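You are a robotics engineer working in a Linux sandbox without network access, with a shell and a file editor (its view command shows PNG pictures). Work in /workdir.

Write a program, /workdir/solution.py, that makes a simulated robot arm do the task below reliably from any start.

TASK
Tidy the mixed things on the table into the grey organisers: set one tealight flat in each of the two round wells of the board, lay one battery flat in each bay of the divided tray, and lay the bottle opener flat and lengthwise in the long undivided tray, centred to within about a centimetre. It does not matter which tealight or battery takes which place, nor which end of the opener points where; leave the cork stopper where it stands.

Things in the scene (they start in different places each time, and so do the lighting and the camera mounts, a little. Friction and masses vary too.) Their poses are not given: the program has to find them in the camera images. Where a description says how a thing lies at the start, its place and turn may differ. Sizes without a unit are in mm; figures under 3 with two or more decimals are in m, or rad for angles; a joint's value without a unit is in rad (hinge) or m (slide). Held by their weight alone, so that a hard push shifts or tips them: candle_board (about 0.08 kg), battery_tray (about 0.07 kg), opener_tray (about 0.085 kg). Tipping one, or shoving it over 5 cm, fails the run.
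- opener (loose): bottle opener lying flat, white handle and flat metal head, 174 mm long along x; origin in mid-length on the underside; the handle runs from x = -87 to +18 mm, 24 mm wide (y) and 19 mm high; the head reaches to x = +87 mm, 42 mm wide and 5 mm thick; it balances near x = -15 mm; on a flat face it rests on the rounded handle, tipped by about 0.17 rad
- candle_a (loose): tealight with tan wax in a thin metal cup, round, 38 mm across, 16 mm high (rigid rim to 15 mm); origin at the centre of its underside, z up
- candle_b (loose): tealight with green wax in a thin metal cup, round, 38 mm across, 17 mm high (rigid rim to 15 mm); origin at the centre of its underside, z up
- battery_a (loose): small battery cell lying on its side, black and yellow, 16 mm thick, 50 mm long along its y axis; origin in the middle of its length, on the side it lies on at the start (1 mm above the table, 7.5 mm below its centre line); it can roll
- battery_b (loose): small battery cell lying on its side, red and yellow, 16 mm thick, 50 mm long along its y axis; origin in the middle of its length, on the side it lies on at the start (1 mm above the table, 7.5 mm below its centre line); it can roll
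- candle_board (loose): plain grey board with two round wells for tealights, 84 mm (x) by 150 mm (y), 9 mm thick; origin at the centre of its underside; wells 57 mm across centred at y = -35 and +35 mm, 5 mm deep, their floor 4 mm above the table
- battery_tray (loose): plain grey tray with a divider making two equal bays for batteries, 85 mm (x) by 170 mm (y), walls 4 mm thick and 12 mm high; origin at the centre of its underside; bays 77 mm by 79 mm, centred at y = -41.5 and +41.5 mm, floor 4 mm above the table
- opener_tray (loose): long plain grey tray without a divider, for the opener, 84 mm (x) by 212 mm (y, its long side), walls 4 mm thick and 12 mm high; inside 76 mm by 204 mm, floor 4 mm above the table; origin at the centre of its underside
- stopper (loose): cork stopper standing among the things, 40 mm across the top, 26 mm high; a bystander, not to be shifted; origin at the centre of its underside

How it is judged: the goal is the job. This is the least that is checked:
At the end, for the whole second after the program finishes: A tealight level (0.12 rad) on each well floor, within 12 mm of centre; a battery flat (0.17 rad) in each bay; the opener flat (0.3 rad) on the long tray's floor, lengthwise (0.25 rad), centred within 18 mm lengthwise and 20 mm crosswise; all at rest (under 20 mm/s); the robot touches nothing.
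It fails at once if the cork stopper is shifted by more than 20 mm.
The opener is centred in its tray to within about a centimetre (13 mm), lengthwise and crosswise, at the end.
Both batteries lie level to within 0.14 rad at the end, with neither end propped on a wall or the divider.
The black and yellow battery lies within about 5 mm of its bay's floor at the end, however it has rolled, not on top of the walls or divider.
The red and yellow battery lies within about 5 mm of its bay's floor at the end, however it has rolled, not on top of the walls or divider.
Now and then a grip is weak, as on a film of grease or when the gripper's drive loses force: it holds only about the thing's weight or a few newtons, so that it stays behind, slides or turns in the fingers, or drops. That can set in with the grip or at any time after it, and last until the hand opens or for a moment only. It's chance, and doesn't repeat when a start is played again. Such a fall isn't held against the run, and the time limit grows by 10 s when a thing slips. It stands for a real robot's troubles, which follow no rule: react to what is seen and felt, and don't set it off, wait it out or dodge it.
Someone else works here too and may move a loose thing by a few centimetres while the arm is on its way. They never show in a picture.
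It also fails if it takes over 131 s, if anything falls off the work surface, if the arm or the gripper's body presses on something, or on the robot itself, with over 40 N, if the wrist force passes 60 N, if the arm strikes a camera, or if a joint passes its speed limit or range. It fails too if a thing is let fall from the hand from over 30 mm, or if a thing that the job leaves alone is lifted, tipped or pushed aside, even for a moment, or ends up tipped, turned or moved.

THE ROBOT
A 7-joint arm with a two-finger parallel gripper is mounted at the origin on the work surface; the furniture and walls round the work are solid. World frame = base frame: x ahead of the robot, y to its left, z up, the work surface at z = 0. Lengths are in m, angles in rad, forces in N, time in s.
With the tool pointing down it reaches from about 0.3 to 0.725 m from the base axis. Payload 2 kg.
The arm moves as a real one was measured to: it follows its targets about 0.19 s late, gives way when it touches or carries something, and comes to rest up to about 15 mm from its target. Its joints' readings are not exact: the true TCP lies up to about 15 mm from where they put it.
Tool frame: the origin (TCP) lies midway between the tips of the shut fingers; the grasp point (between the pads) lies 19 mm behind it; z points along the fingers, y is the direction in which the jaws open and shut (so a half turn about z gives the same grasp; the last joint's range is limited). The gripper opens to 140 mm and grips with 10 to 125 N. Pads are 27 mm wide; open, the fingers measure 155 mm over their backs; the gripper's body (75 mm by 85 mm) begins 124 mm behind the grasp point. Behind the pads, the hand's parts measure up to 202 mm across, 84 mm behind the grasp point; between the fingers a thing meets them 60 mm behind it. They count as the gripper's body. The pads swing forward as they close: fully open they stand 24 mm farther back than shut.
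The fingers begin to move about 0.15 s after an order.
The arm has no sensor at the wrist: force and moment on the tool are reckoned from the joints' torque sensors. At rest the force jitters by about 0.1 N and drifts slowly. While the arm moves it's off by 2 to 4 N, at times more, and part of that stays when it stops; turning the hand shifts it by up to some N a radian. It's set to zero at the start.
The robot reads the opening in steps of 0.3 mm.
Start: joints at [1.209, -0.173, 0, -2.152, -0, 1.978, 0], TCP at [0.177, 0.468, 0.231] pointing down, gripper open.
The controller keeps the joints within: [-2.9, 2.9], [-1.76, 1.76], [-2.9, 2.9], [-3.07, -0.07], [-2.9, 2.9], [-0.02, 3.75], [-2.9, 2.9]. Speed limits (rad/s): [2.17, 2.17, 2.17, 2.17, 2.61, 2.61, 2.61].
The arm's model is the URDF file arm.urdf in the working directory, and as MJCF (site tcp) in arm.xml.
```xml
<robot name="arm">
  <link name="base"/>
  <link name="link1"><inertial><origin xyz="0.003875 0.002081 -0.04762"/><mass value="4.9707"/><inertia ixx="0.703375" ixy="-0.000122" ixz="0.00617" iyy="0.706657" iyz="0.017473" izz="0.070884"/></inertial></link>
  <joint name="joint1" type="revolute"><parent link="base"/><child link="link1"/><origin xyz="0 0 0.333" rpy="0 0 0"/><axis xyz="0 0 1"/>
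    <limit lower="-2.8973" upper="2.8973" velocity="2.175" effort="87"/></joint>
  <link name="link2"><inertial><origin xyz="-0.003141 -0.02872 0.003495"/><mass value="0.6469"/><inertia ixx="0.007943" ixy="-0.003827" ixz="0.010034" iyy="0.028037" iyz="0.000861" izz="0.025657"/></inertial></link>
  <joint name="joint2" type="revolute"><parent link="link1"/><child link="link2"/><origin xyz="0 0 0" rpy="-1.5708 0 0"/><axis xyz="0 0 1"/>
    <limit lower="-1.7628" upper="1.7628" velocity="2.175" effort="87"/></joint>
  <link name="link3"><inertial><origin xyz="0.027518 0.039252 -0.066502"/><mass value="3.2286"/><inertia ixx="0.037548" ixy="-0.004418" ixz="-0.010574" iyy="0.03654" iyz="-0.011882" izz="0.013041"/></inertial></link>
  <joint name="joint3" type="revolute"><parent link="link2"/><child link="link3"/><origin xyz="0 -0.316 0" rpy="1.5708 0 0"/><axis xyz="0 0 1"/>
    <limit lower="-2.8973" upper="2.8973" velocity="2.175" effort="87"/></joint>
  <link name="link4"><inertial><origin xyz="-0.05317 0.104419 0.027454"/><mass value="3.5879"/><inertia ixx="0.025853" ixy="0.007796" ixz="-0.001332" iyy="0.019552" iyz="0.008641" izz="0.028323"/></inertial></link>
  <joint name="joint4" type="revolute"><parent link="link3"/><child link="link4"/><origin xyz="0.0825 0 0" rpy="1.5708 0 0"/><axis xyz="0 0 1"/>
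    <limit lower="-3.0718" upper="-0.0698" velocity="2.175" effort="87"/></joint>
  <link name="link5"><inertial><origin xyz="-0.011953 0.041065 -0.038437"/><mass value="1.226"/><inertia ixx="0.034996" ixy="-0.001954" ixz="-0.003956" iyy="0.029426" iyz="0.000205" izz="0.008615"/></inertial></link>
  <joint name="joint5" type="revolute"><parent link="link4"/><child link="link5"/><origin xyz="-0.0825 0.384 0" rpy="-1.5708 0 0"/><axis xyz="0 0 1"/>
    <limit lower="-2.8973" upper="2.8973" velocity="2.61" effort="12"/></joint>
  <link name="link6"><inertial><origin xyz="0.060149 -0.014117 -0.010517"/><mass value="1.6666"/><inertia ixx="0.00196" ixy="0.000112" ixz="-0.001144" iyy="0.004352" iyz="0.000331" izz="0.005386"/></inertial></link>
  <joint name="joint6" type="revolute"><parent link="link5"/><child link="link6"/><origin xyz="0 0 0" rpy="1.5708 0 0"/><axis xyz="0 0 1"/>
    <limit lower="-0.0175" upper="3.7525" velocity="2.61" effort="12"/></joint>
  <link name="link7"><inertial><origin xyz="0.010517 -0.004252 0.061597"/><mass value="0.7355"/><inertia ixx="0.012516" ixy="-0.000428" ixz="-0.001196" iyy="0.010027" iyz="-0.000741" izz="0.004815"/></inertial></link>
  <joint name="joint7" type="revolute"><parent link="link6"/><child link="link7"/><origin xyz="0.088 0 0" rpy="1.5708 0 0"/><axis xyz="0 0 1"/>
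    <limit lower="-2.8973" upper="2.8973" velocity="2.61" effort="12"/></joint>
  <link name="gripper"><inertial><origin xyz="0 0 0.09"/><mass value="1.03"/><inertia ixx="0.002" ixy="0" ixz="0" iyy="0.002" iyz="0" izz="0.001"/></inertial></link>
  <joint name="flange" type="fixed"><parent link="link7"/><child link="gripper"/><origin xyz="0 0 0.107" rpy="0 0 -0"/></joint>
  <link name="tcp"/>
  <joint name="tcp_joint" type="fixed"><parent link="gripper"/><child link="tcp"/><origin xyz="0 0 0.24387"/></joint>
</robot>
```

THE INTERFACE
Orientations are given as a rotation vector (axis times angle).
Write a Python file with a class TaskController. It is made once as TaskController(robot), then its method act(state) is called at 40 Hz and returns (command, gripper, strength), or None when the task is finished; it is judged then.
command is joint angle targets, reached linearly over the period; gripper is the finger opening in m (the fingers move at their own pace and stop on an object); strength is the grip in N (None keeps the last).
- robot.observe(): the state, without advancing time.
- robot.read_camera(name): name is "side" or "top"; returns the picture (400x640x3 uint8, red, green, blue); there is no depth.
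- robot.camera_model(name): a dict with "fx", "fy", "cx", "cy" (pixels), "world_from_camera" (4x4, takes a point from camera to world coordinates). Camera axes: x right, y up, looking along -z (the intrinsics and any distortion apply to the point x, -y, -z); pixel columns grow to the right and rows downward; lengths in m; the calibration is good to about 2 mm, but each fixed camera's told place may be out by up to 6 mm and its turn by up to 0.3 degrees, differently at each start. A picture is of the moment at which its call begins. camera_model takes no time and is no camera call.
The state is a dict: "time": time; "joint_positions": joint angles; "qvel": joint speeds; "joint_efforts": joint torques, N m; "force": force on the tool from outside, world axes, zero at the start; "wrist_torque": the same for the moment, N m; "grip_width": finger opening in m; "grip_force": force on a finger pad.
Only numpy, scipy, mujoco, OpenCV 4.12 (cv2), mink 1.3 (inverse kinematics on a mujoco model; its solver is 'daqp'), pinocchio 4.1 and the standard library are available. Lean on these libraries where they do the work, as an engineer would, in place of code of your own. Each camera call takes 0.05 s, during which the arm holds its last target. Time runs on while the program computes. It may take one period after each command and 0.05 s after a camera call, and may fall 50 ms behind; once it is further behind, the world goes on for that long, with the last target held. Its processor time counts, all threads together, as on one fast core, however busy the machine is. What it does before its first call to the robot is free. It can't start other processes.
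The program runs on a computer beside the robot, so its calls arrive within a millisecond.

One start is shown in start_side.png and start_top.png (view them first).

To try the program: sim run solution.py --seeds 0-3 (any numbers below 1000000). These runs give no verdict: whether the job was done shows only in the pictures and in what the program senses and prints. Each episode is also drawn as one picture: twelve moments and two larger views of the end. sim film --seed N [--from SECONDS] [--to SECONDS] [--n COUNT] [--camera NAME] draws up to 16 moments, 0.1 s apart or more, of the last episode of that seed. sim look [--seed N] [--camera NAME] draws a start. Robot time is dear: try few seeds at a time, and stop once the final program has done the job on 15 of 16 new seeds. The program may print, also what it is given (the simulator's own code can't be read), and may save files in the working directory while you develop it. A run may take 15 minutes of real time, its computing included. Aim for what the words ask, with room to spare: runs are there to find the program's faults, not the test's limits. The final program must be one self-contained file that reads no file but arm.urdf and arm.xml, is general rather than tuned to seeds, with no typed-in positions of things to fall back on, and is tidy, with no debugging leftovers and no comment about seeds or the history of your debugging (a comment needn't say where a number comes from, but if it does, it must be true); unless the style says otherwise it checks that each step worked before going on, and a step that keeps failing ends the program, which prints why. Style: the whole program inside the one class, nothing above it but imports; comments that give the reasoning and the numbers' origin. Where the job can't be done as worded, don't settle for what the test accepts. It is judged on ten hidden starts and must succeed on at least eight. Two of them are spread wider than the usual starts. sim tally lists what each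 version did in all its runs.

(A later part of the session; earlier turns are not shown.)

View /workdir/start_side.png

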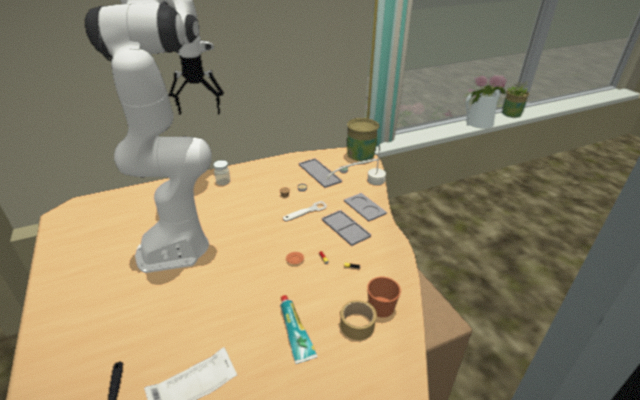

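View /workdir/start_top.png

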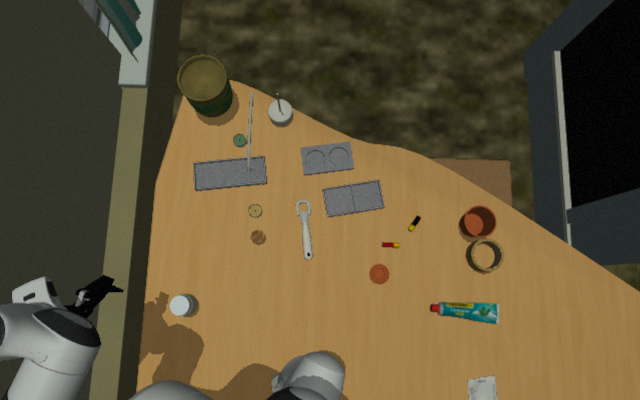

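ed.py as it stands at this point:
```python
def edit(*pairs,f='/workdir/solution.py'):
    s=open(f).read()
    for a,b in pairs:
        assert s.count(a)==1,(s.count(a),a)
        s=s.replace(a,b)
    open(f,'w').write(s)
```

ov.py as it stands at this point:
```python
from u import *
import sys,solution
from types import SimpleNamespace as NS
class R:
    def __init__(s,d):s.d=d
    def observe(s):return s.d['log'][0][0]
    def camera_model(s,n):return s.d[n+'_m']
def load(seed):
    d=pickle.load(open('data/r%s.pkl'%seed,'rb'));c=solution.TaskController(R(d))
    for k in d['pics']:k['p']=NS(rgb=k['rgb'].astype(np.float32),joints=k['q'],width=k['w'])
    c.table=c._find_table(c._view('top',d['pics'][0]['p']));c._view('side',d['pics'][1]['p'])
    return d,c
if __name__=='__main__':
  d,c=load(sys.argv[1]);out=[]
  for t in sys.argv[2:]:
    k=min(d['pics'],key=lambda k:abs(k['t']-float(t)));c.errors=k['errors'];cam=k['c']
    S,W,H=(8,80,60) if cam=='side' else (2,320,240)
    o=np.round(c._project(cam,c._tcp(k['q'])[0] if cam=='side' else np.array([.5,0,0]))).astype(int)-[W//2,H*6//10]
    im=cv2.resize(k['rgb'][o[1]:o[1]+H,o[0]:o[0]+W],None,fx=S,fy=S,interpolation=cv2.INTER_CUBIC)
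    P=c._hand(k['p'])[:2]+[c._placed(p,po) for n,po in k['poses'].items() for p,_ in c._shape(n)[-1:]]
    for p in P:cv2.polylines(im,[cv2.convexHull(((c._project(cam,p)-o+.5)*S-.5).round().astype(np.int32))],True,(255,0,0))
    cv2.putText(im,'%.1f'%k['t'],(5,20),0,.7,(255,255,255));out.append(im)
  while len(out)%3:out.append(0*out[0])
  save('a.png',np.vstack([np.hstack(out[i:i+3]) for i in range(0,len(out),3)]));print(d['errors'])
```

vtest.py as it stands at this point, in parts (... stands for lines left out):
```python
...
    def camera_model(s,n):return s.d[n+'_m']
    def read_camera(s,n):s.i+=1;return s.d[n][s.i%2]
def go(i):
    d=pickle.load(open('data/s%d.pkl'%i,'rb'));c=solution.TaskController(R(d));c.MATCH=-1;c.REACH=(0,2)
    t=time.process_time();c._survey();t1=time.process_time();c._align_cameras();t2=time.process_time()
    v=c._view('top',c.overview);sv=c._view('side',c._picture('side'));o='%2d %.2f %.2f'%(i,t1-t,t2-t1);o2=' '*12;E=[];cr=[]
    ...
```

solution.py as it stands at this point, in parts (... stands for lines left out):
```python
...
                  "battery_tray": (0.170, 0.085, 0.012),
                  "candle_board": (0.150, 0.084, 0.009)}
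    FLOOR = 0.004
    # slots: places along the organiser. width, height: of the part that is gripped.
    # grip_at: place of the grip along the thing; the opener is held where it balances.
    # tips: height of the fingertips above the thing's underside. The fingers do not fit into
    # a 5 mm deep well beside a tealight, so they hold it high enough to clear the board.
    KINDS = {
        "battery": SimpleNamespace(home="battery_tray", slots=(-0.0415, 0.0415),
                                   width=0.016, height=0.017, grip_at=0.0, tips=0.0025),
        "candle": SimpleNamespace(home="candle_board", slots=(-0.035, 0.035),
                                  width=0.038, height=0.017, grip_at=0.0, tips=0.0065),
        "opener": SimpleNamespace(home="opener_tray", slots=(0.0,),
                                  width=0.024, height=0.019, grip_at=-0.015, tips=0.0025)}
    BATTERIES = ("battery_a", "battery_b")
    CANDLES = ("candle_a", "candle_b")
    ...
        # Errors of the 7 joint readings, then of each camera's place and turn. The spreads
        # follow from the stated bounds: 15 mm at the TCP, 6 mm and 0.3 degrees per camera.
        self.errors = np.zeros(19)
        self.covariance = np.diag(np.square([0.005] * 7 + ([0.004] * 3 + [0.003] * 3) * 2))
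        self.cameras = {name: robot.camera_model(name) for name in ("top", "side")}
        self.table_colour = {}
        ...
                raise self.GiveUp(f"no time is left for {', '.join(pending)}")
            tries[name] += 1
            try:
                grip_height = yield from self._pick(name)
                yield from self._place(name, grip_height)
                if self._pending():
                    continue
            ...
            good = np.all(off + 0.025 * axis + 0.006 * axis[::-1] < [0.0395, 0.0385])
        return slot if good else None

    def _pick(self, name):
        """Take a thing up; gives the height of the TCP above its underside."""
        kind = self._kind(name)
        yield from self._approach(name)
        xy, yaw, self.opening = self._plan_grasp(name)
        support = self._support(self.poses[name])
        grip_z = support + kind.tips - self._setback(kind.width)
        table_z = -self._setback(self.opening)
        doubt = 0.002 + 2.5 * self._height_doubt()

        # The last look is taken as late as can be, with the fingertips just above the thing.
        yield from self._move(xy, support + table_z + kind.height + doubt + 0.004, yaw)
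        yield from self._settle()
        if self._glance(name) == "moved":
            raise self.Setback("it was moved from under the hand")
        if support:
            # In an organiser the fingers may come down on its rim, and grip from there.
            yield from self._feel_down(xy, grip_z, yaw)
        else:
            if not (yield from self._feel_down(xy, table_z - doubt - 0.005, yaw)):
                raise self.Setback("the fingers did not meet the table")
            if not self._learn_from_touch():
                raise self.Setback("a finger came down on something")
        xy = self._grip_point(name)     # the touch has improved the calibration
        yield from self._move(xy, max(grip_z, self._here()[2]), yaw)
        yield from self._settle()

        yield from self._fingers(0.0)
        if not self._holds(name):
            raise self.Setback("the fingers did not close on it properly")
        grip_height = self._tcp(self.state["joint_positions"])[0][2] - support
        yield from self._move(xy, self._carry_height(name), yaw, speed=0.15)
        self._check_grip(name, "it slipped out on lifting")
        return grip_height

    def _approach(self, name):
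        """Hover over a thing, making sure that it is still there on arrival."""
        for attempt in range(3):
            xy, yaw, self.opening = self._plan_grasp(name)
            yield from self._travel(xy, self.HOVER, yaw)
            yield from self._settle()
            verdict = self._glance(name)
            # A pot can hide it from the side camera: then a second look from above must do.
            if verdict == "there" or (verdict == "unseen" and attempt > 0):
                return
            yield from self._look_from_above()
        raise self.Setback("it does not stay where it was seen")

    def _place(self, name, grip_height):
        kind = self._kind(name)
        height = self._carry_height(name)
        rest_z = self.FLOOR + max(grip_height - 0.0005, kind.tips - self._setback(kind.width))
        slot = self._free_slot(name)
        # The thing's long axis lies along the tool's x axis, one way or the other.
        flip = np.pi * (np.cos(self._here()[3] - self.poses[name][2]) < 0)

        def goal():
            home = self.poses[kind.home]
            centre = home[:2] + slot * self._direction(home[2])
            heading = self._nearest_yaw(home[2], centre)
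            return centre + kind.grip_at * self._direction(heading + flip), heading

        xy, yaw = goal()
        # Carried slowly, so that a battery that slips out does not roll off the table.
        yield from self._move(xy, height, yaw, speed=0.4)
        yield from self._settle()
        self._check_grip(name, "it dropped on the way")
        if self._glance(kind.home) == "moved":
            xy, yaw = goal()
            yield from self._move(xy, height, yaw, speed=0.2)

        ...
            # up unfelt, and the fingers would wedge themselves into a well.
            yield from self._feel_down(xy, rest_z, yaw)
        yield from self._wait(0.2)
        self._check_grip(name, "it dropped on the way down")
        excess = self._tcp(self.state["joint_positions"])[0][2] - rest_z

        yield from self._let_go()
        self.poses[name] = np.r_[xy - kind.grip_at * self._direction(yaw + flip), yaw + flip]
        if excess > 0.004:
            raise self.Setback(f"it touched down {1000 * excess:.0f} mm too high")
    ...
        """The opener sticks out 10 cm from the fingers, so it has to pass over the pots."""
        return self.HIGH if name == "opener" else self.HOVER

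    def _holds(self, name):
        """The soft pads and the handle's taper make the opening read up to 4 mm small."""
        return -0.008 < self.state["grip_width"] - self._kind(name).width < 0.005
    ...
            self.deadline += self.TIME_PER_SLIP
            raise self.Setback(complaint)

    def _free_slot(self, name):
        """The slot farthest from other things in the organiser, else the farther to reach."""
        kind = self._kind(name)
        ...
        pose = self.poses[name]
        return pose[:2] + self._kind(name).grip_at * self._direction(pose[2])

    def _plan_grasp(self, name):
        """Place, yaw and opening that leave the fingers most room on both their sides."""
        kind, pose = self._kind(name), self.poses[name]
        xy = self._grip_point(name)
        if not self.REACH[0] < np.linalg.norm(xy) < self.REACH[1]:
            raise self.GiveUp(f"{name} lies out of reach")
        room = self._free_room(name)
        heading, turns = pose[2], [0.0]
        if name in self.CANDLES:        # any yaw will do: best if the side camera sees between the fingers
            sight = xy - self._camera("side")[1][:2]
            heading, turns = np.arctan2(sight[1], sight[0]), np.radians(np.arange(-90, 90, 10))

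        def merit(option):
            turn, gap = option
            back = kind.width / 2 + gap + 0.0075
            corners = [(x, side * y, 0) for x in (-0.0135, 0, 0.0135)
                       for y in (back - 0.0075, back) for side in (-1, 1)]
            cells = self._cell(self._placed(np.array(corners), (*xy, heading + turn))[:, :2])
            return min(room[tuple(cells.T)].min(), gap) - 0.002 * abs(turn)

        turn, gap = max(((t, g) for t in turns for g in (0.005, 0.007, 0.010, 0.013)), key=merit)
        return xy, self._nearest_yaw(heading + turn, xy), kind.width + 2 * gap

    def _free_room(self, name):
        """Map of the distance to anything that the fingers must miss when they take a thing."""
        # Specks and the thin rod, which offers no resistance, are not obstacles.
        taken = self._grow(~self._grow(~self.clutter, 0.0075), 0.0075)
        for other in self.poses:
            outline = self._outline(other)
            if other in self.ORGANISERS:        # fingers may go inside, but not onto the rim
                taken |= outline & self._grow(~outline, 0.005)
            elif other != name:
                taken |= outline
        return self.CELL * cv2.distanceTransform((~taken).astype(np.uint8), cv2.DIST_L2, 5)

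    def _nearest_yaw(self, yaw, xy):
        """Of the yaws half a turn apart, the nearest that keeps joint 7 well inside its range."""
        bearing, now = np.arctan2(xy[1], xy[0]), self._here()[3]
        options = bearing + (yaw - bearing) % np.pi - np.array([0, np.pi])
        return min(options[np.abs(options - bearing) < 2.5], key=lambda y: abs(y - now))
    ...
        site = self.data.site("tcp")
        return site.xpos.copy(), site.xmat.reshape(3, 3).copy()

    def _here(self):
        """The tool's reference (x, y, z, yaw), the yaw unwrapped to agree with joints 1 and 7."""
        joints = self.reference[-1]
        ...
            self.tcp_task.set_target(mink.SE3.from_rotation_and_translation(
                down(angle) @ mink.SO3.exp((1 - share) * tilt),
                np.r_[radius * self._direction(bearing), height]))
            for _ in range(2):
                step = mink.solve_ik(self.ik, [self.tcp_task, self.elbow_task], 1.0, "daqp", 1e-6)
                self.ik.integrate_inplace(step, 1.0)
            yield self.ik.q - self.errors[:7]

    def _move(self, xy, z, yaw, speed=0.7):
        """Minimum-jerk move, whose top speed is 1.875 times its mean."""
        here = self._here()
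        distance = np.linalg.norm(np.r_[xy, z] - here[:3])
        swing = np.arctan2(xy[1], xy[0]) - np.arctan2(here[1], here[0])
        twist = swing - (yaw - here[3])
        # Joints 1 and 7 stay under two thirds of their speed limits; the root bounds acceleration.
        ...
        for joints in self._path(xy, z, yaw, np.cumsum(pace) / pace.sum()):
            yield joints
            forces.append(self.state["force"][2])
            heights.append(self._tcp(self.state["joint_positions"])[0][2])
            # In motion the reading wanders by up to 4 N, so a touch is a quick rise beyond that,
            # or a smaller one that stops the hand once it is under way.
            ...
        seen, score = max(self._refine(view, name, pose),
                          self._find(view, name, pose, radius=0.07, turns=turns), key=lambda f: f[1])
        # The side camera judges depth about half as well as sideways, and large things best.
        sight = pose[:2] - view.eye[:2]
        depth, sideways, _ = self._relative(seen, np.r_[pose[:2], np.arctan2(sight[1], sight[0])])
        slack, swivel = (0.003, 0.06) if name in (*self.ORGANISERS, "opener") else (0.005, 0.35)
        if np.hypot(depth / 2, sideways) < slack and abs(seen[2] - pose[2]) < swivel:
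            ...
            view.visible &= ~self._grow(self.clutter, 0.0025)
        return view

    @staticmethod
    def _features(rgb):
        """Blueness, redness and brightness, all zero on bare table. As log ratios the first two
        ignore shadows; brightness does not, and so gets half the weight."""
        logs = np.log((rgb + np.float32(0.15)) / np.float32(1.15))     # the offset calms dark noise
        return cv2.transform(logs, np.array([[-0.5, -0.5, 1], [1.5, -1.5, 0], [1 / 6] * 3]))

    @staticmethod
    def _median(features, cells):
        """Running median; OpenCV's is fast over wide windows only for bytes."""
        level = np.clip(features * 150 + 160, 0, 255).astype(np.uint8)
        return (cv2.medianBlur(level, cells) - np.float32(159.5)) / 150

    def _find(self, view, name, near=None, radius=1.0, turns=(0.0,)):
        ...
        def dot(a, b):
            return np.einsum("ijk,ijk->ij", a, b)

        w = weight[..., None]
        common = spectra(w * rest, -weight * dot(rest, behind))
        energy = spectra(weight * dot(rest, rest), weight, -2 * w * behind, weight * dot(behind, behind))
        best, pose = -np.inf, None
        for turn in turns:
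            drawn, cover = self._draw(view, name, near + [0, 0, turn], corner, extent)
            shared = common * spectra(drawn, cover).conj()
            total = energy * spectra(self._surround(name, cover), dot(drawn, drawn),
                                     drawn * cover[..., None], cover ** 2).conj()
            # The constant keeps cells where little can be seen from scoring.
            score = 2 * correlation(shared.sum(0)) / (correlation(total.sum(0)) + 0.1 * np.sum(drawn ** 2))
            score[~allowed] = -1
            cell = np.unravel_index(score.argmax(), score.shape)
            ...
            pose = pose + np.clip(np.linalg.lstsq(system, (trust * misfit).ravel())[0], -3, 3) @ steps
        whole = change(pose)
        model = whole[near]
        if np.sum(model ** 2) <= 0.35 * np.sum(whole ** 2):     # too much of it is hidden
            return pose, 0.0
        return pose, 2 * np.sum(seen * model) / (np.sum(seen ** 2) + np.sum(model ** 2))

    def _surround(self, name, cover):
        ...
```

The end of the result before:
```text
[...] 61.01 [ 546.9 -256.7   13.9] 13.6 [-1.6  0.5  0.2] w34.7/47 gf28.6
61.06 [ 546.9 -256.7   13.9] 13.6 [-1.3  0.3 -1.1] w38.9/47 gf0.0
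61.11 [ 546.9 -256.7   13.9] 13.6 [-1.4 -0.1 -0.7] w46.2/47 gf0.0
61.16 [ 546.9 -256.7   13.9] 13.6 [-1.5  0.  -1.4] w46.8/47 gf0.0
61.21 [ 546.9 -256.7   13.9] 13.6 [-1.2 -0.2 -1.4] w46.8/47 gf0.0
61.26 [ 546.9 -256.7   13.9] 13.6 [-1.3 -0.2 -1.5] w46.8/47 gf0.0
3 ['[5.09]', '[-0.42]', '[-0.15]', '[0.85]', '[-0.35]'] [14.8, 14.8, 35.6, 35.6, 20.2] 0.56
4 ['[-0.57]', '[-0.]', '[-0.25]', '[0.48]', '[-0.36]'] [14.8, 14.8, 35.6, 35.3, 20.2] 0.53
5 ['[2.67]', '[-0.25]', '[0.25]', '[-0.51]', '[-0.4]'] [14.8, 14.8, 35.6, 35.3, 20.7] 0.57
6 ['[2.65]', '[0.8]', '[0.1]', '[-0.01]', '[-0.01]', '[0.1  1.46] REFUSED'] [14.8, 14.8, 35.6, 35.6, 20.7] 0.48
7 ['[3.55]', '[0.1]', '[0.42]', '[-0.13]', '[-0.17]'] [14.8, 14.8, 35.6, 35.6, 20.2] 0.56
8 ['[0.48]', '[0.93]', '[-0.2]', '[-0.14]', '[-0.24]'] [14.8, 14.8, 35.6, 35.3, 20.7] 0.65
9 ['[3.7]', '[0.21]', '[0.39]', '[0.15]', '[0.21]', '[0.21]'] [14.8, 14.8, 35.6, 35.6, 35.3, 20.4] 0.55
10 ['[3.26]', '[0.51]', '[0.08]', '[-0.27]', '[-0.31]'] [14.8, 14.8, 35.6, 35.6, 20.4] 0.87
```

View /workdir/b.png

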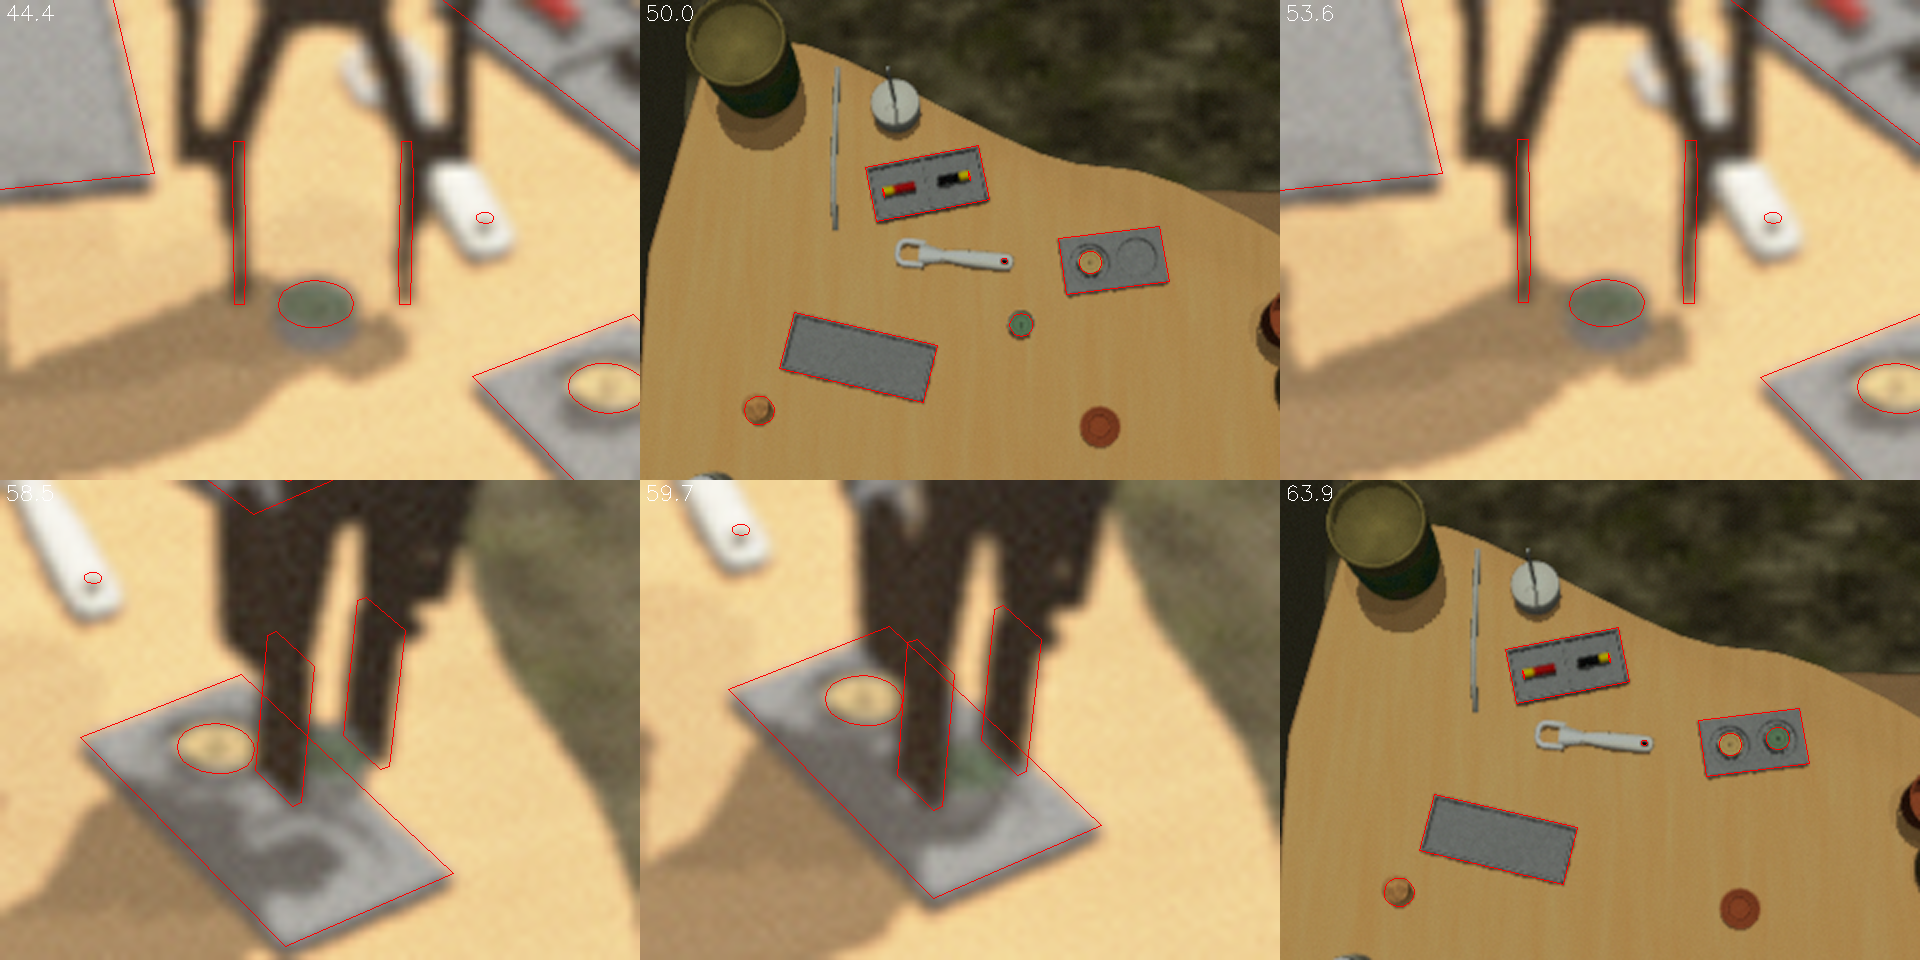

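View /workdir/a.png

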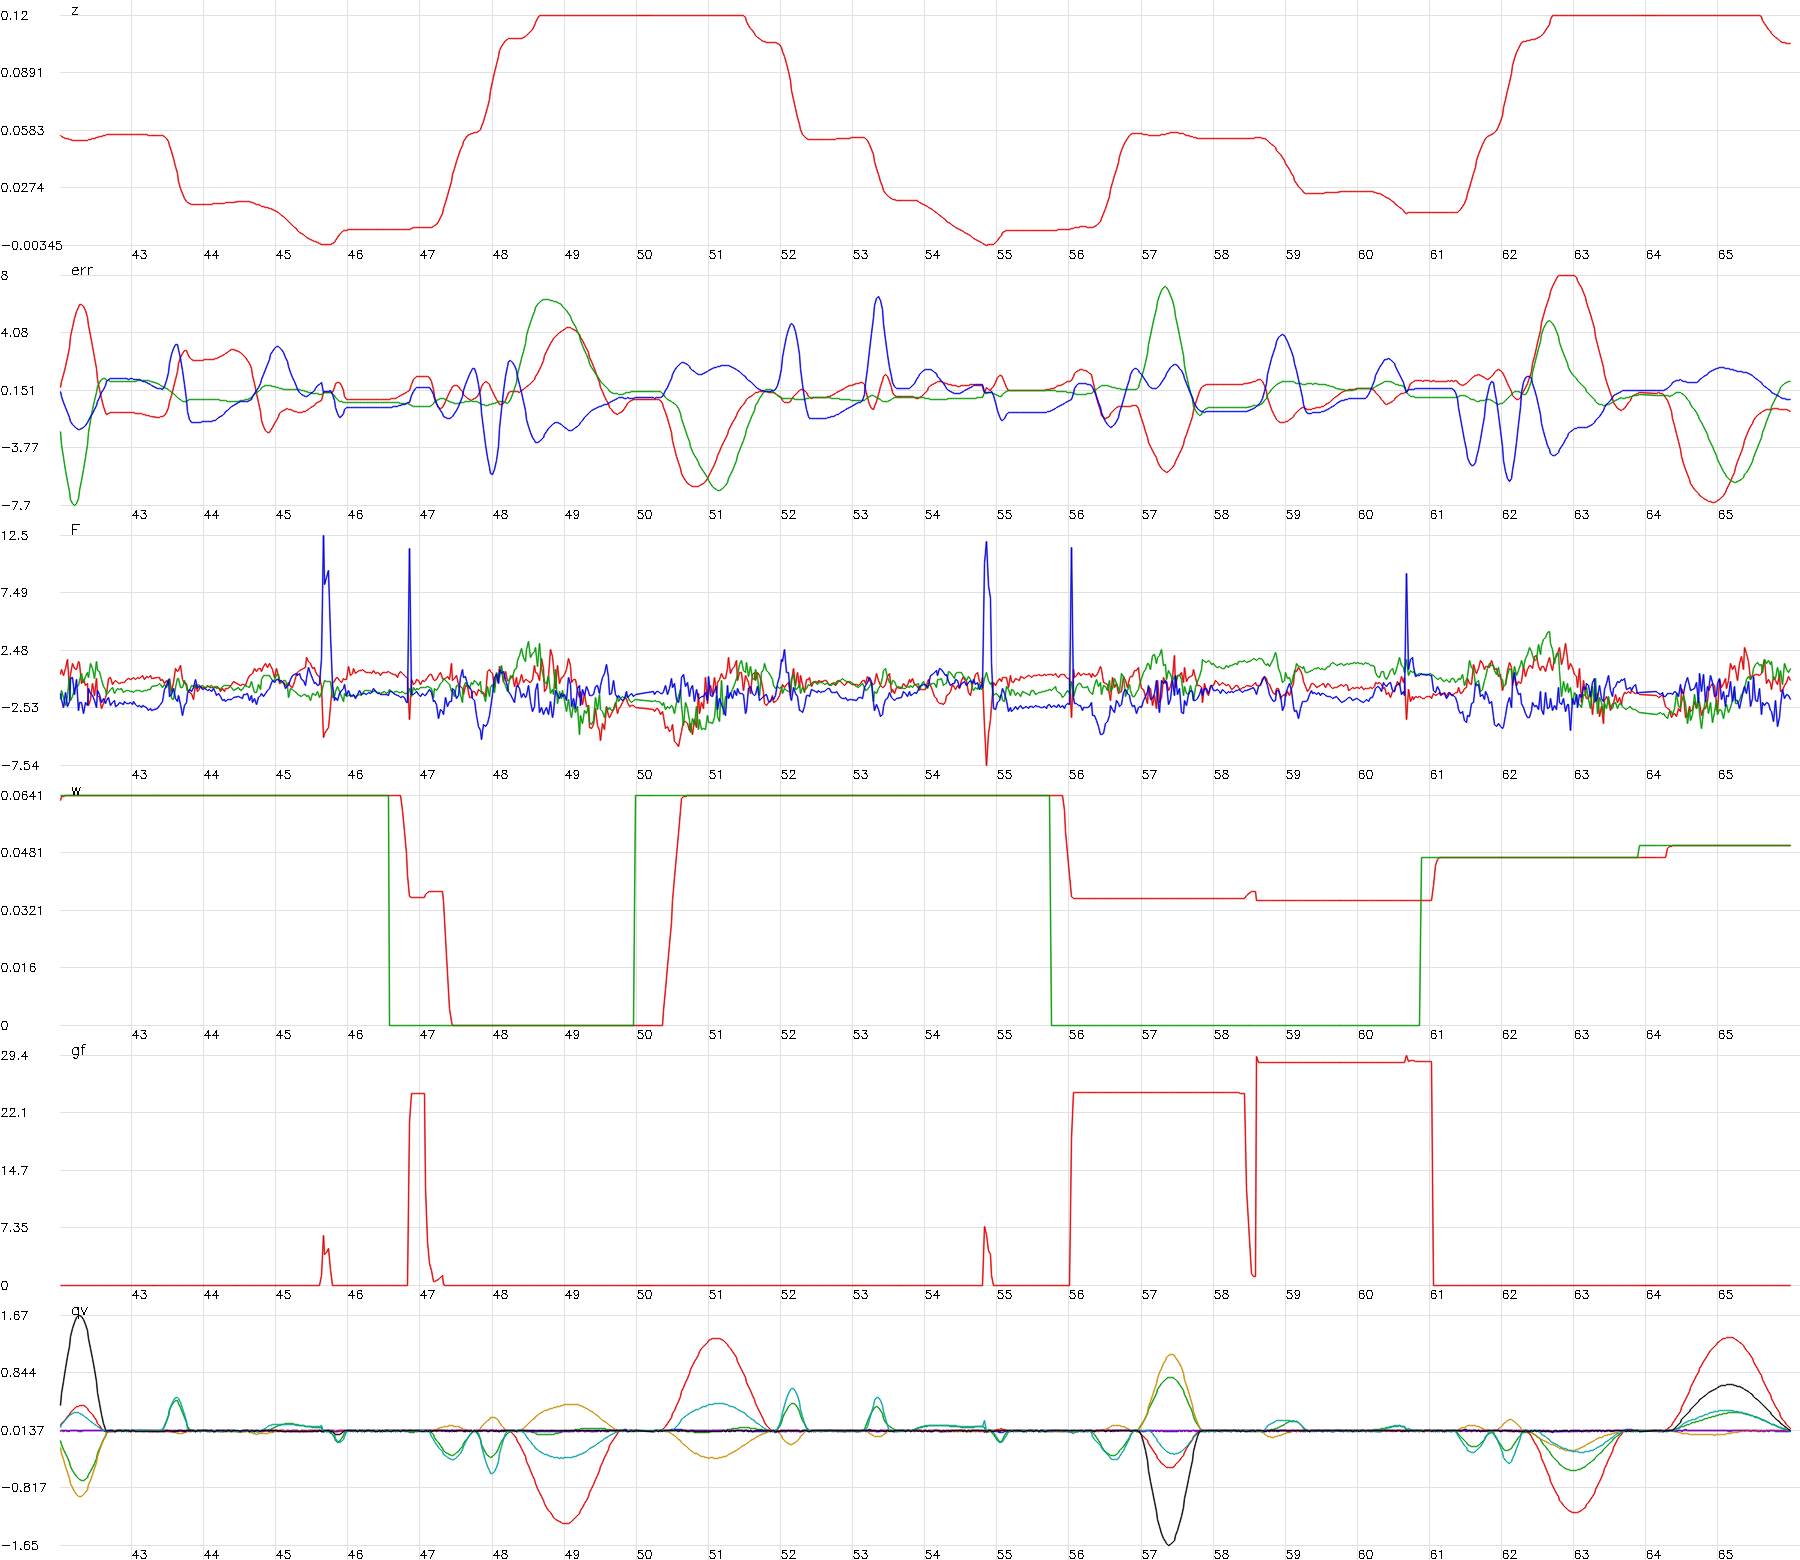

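```bash
cd /workdir; python3 - <<'E'
from ed import edit
s=open('solution.py').read()
a=s.index("    def _pick(");b=s.index("        xy, yaw = goal()\n        # Carried")
s=s[:a]+'''    def _pick(self, name):
        """Take a thing up; gives the grasp, with the TCP's height above the thing's underside."""
        grasp = yield from self._approach(name)
        xy, yaw = self._grip_point(name), grasp.yaw
        support = self._support(self.poses[name])
        grip_z = support + grasp.height
        table_z = -self._setback(grasp.opening)
        doubt = 0.002 + 2.5 * self._height_doubt()

        # A last look, as low as is safe without feeling: just above the stopper's 26 mm.
        yield from self._move(xy, support + table_z + 0.026 + doubt, yaw)
        yield from self._settle()
        if self._glance(name) == "moved":
            raise self.Setback("it was moved from under the hand")
        if support or grasp.cramped:
            # The fingers may come down on an organiser's rim; then they grip from just above it.
            if (yield from self._feel_down(xy, grip_z, yaw)):
                grip_z = self._here()[2] + 0.002
        else:
            if not (yield from self._feel_down(xy, table_z - doubt - 0.005, yaw)):
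                raise self.Setback("the fingers did not meet the table")
            if not self._learn_from_touch():
                raise self.Setback("a finger came down on something")
        xy = self._grip_point(name)     # the touch has improved the calibration
        yield from self._move(xy, grip_z, yaw)
        yield from self._settle()

        yield from self._fingers(0.0)
        # The pads give, so a good grip reads 1 to 2.5 mm small; with a wall caught it reads large.
        if not -0.006 < self.state["grip_width"] - grasp.width < 0.0012:
            raise self.Setback("the fingers did not close on it properly")
        grasp.height = max(grasp.height, self._height() - support - 0.0005)
        yield from self._move(xy, self._carry_height(name), yaw, speed=0.15)
        self._check_grip(grasp, "it slipped out on lifting")
        return grasp

    def _approach(self, name):
        """Hover over a thing, making sure that it is still there on arrival; gives the grasp."""
        for attempt in range(3):
            grasp = self._plan_grasp(name)
            self.opening = grasp.opening
            yield from self._travel(self._grip_point(name), self.HOVER, grasp.yaw)
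            yield from self._wait(0.25)
            verdict = self._glance(name)
            # A pot can hide it from the side camera: then a second look from above must do.
            if verdict == "there" or (verdict == "unseen" and attempt > 0):
                return grasp
            yield from self._look_from_above()
        raise self.Setback("it does not stay where it was seen")

    def _place(self, name, grasp):
        """Lay the held thing in a free slot, lengthwise to the organiser."""
        kind = self._kind(name)
        height, rest_z = self._carry_height(name), self.FLOOR + grasp.height
        slot = self._free_slot(name)

        def goal():
            home = self.poses[kind.home]
            centre = home[:2] + slot * self._direction(home[2])
            tool = self._nearest_yaw(home[2] - grasp.twist, centre)
            return centre + kind.grip_at * self._direction(tool + grasp.twist), tool

'''+s[b:]
a=s.index("    def _holds(");b=s.index("    def _free_slot")
s=s[:a]+'''    def _check_grip(self, grasp, complaint):
        """The fingers keep closing, so they shut when the thing is gone."""
        if self.state["grip_width"] < grasp.width - 0.008:
            self.deadline += self.TIME_PER_SLIP
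            raise self.Setback(complaint)

'''+s[b:]
a=s.index("    def _plan_grasp(");b=s.index("    def _free_room")
s=s[:a]+'''    def _plan_grasp(self, name):
        """The yaw and opening that leave the fingers most room on both their sides."""
        kind, heading = self._kind(name), self.poses[name][2]
        xy = self._grip_point(name)
        if not self.REACH[0] < np.linalg.norm(xy) < self.REACH[1]:
            raise self.GiveUp(f"{name} lies out of reach")
        room = self._free_room(name)

        # Ways to hold it: yaw, width between the fingers, and the room it is worth giving up to avoid.
        ways = [(heading, kind.width, 0.0)]
        if name in self.BATTERIES:      # end to end, for one that has rolled up to a wall
            ways.append((heading + np.pi / 2, 0.050, 0.005))
        elif name in self.CANDLES:      # any yaw; best if the side camera sees between the fingers
            sight = self._bearing(xy - self._camera("side")[1][:2])
            ways = [(sight + turn, kind.width, 0.002 * abs(turn))
                    for turn in np.radians(np.arange(-90, 90, 10))]

        def clearance(yaw, width, gap):
            pads = np.array([(x, side * (width / 2 + gap + y), 0) for x in (-0.0135, 0, 0.0135)
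                             for y in (-gap / 2, 0, 0.004, 0.0075) for side in (-1, 1)])
            return min(gap, room[tuple(self._cell(self._placed(pads, (*xy, yaw))[:, :2]).T)].min())

        options = [(yaw, width, gap, cost) for yaw, width, cost in ways
                   for gap in (0.005, 0.007, 0.010, 0.013)]
        yaw, width, gap, _ = max(options, key=lambda o: (clearance(*o[:3]) > 0, clearance(*o[:3]) - o[3]))
        tool = self._nearest_yaw(yaw, xy)
        return SimpleNamespace(yaw=tool, width=width, opening=width + 2 * gap,
                               twist=0.0 if name in self.CANDLES else heading - tool,
                               height=kind.tips - self._setback(width),
                               cramped=clearance(yaw, width, gap) < 0.002)

'''+s[b:]
open('solution.py','w').write(s)
edit(('''                grip_height = yield from self._pick(name)
                yield from self._place(name, grip_height)''','''                grasp = yield from self._pick(name)
                yield from self._place(name, grasp)'''),
('self._check_grip(name, "it dropped on the way")','self._check_grip(grasp, "it dropped on the way")'),
('self._check_grip(name, "it dropped on the way down")','self._check_grip(grasp, "it dropped on the way down")'),
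('''        yield from self._move(xy, height, yaw, speed=0.4)
        yield from self._settle()''','''        yield from self._move(xy, height, yaw, speed=0.35)
        yield from self._wait(0.25)'''),
("so that a battery that slips out does not roll off the table","so that a thing that slips out does not fly or roll far"),
('excess = self._tcp(self.state["joint_positions"])[0][2] - rest_z','excess = self._height() - rest_z'),
('heights.append(self._tcp(self.state["joint_positions"])[0][2])','heights.append(self._height())'),
('''        self.poses[name] = np.r_[xy - kind.grip_at * self._direction(yaw + flip), yaw + flip]''','''        heading = yaw + grasp.twist
        self.poses[name] = np.r_[xy - kind.grip_at * self._direction(heading), heading]'''),
('''    def _here(self):''','''    def _height(self):
        return self._tcp(self.state["joint_positions"])[0][2]

    def _here(self):'''),
('''    @staticmethod
    def _placed(''','''    @staticmethod
    def _bearing(xy):
        return np.arctan2(xy[1], xy[0])

    @staticmethod
    def _placed('''),
("bearing, now = np.arctan2(xy[1], xy[0]),","bearing, now = self._bearing(xy),"),
("swing = np.arctan2(xy[1], xy[0]) - np.arctan2(here[1], here[0])","swing = self._bearing(xy) - self._bearing(here)"),
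('''        sight = pose[:2] - view.eye[:2]
        depth, sideways, _ = self._relative(seen, np.r_[pose[:2], np.arctan2(sight[1], sight[0])])''','''        sight = self._bearing(pose[:2] - view.eye[:2])
        depth, sideways, _ = self._relative(seen, np.r_[pose[:2], sight])'''),
("width, height: of the part that is gripped.","width: of the part that is gripped."),
("width=0.016, height=0.017,","width=0.016,"),("width=0.038, height=0.017,","width=0.038,"),("width=0.024, height=0.019,","width=0.0225,"),
("the opener is held where it balances.","the opener is held where it balances, and\n    # its 24 mm handle has begun to taper there."),
("[0.005] * 7","[0.007] * 7"),
('''            for _ in range(2):
                step = mink.solve_ik(self.ik, [self.tcp_task, self.elbow_task], 1.0, "daqp", 1e-6)
                self.ik.integrate_inplace(step, 1.0)
            yield self.ik.q - self.errors[:7]
''','''            before = self.ik.q.copy()
            for _ in range(2):
                step = mink.solve_ik(self.ik, [self.tcp_task, self.elbow_task], 1.0, "daqp", 1e-6)
                self.ik.integrate_inplace(step, 1.0)
            # Near full stretch the elbow would race: a step of over 1.75 rad/s takes extra periods.
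            periods = 1 + int(np.abs(self.ik.q - before).max() / (1.75 * self.DT))
            yield from np.linspace(before, self.ik.q, periods + 1)[1:] - self.errors[:7]
'''),
('''        w = weight[..., None]
        common = spectra(w * rest, -weight * dot(rest, behind))
        energy = spectra(weight * dot(rest, rest), weight, -2 * w * behind, weight * dot(behind, behind))
''','''        # Hidden parts of the thing count a little against it, or a mere sliver would match well.
        toll = 0.15 + 0.85 * weight
        common = spectra(weight[..., None] * rest, -weight * dot(rest, behind))
        energy = spectra(weight * dot(rest, rest), toll, -2 * toll[..., None] * behind,
                         toll * dot(behind, behind))
'''),
('''            # The constant keeps cells where little can be seen from scoring.
            score = 2 * correlation(shared.sum(0)) / (correlation(total.sum(0)) + 0.1 * np.sum(drawn ** 2))''','''            score = 2 * correlation(shared.sum(0)) / np.maximum(correlation(total.sum(0)), 1e-3)'''),
('''        if np.sum(model ** 2) <= 0.35 * np.sum(whole ** 2):     # too much of it is hidden
            return pose, 0.0
        return pose, 2 * np.sum(seen * model) / (np.sum(seen ** 2) + np.sum(model ** 2))''','''        shown = np.sum(model ** 2)
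        hidden = np.sum(whole ** 2) - shown
        if hidden >= 2 * shown:
            return pose, 0.0
        return pose, 2 * np.sum(seen * model) / (np.sum(seen ** 2) + shown + 0.15 * hidden)'''))
E
cat > t4.py <<'E'
from ov import *
from multiprocessing import Pool
def go(sd):
    d,c=load(sd);c._picture=lambda *a,**k:d['pics'][0]['p'];c._survey()
    v0=c._view('top',d['pics'][0]['p'])
    k=d['pics'][-1];c.errors=k['errors'];c.poses=d['poses'];v=c._view('top',k['p']);o='%2d'%sd
    for n in c.poses:
        p,s=c._find(v,n);o+=' | %.2f %.2f %3.0f'%(c._refine(v,n,c.poses[n])[1],s,1e3*np.linalg.norm((p-c.poses[n])[:2]))
    return o,np.hstack([((128+200*x.features[...,[1,2,0]])*(.4+.6*x.visible[...,None]))[::-1,::-1] for x in(v0,v)])
r=Pool(4).map(go,range(3,11))
for a in r:print(a[0])
save('a.png',np.vstack([np.hstack([a[1] for a in r[i:i+2]]) for i in range(0,8,2)]))
E
OMP_NUM_THREADS=1 python3 t4.py
cat > t5.py <<'E'
exec(open('vtest.py').read().split('def go')[0])
def go(i):
    d=pickle.load(open('data/s%d.pkl'%i,'rb'));c=solution.TaskController(R(d));c._survey();m=d['top_m'];o='%2d'%i
    v=c._view('top',c._picture('top',2));o+=' '+' '.join('%.2f'%c._refine(v,n,p)[1] for n,p in c.poses.items())+' %s'%c.poses['candle_a'][:2]
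    a=proj(m,np.r_[c.poses['candle_a'][:2],.01]).round().astype(int)
    for y in (.19,.203):
        T=np.array([.675,y,0])
        if any(c._outline(n)[tuple(c._cell(T[:2]+[u,w]))] for n in c.poses for u in(-.03,0,.03) for w in (-.03,0,.03)):continue
        b=proj(m,T+[0,0,.01]).round().astype(int);e=dict(d);e['top']=[]
        for im in d['top']:
            im=im.astype(np.float32);S=lambda p:np.s_[p[1]-9:p[1]+10,p[0]-9:p[0]+10]
            src=im[S(a)].copy();tb=np.median(np.r_[src[0],src[-1]],0);im[S(a)]=tb;dst=im[S(b)];t2=np.median(dst,(0,1))
            al=np.clip((dst[...,2]/dst[...,0]-t2[2]/t2[0]-.04)/.35,0,1)[...,None];im[S(b)]=al*dst+(1-al)*src*t2/tb;e['top'].append(im.clip(0,255).astype(np.uint8))
        c2=solution.TaskController(R(e));ms=c2._survey();c2.clutter=None
        o+=' | %s'%ms if ms else ' | err %.0f %.2f'%(1e3*np.linalg.norm((c2.poses['candle_a']-T)[:2]),c2._refine(c2._view('top',c2._picture('top',2)),'candle_a',c2.poses['candle_a'])[1])
    return o
for a in Pool(4).map(go,range(24)):print(a)
E
OMP_NUM_THREADS=1 python3 t5.py
```

View /workdir/a.png

```text
 3 | 0.99 0.99   0 | 0.96 0.96   0 | 0.96 0.96   0 | 0.94 0.94   0 | 0.97 0.97   0 | 0.98 0.98   0 | 0.91 0.91   0 | 0.66 0.63   1 | 0.91 0.91   0
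 4 | 0.99 0.99   0 | 0.96 0.96   0 | 0.95 0.95   0 | 0.93 0.93   0 | 0.96 0.95   0 | 0.97 0.96   0 | 0.93 0.93   0 | 0.67 0.67   0 | 0.83 0.83   0
 5 | 0.98 0.98   0 | 0.94 0.94   0 | 0.94 0.94   0 | 0.93 0.93   0 | 0.96 0.96   0 | 0.97 0.97   0 | 0.94 0.94   0 | 0.84 0.84   0 | 0.86 0.86   0
 6 | 0.99 0.99   0 | 0.96 0.96   0 | 0.95 0.95   0 | 0.96 0.95   0 | 0.97 0.97   0 | 0.97 0.97   0 | 0.93 0.93   0 | 0.71 0.70   1 | 0.92 0.92   0
 7 | 1.00 1.00   0 | 0.96 0.96   0 | 0.96 0.96   0 | 0.95 0.95   0 | 0.97 0.97   0 | 0.98 0.98   0 | 0.92 0.92   0 | 0.80 0.79   0 | 0.89 0.89   0
 8 | 0.99 0.99   0 | 0.95 0.95   0 | 0.95 0.95   0 | 0.93 0.94   0 | 0.96 0.96   0 | 0.98 0.98   0 | 0.91 0.91   0 | 0.74 0.74   0 | 0.85 0.84 207
 9 | 1.00 1.00   0 | 0.95 0.95   0 | 0.95 0.95   0 | 0.96 0.96   0 | 0.97 0.97   0 | 0.97 0.97   0 | 0.91 0.91   0 | 0.82 0.82   0 | 0.85 0.85   0
10 | 1.00 1.00   0 | 0.96 0.96   0 | 0.96 0.96   0 | 0.94 0.94   0 | 0.94 0.94   0 | 0.98 0.98   0 | 0.92 0.91   1 | 0.87 0.87   0 | 0.79 0.79   0
 0 0.99 0.99 0.99 0.95 0.95 0.90 0.99 0.98 0.83 [0.4314 0.353 ]
 1 0.99 0.99 0.99 0.95 0.94 0.85 0.99 0.97 0.95 [ 0.4429 -0.2125] | err 0 0.69 | err 1 0.71
 2 1.00 1.00 1.00 0.94 0.95 0.76 0.98 0.97 0.78 [ 0.4861 -0.1712] | err 2 0.65 | err 1 0.68
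 3 0.99 0.99 0.99 0.94 0.96 0.83 0.97 0.99 0.91 [ 0.4112 -0.1324]
 4 0.99 0.99 0.99 0.90 0.93 0.76 0.91 0.95 0.79 [ 0.4432 -0.2301]
 5 0.98 0.98 0.98 0.91 0.95 0.73 0.98 0.96 0.86 [0.5235 0.3727] | err 1 0.60
 6 1.00 1.00 1.00 0.96 0.95 0.74 0.98 0.97 0.92 [ 0.4659 -0.1838] | err 2 0.68 | err 1 0.72
 7 0.99 1.00 1.00 0.95 0.96 0.87 0.99 0.98 0.89 [0.5226 0.3959] | err 1 0.84 | err 2 0.76
 8 0.99 0.99 0.99 0.92 0.96 0.75 0.98 0.96 0.85 [ 0.3753 -0.2866] | err 2 0.70 | err 1 0.62
 9 1.00 0.99 1.00 0.95 0.95 0.86 0.99 0.97 0.85 [ 0.4643 -0.3511] | err 2 0.69 | err 1 0.74
10 1.00 1.00 1.00 0.96 0.91 0.91 0.99 0.99 0.74 [0.4701 0.355 ]
11 0.99 0.99 0.99 0.94 0.95 0.74 0.98 0.96 0.82 [ 0.4891 -0.3017]
12 0.99 0.98 0.99 0.94 0.95 0.88 0.99 0.98 0.94 [ 0.4773 -0.3286] | err 1 0.72 | err 2 0.76
13 0.99 0.99 0.99 0.96 0.92 0.92 0.99 0.99 0.90 [0.4453 0.3923] | err 2 0.87 | err 3 0.83
14 0.99 1.00 1.00 0.94 0.96 0.86 0.99 0.98 0.92 [ 0.491  -0.1585] | err 1 0.71 | err 2 0.75
15 0.99 0.99 0.99 0.97 0.96 0.69 0.98 0.96 0.85 [ 0.3257 -0.2901]
16 0.99 0.99 0.99 0.92 0.95 0.73 0.99 0.97 0.89 [ 0.5066 -0.2507] | err 1 0.66 | err 1 0.64
17 0.98 0.98 0.99 0.94 0.84 0.84 0.96 0.97 0.83 [0.3553 0.3299]
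18 0.99 0.99 0.99 0.94 0.95 0.86 0.99 0.99 0.93 [ 0.5159 -0.0529] | err 3 0.72 | err 2 0.76
19 0.99 0.99 0.99 0.95 0.89 0.85 0.99 0.97 0.78 [ 0.5118 -0.2831] | err 4 0.73 | err 2 0.76
20 1.00 0.98 1.00 0.92 0.96 0.72 0.97 0.97 0.78 [ 0.3359 -0.288 ] | err 1 0.64 | err 1 0.60
21 1.00 1.00 1.00 0.94 0.89 0.80 0.99 0.98 0.91 [ 0.4597 -0.0327]
22 0.99 0.99 0.99 0.92 0.95 0.78 0.99 0.97 0.85 [ 0.4478 -0.3817] | err 1 0.69 | err 0 0.68
23 0.99 0.99 0.99 0.95 0.94 0.82 0.98 0.96 0.67 [ 0.3868 -0.3239]
```

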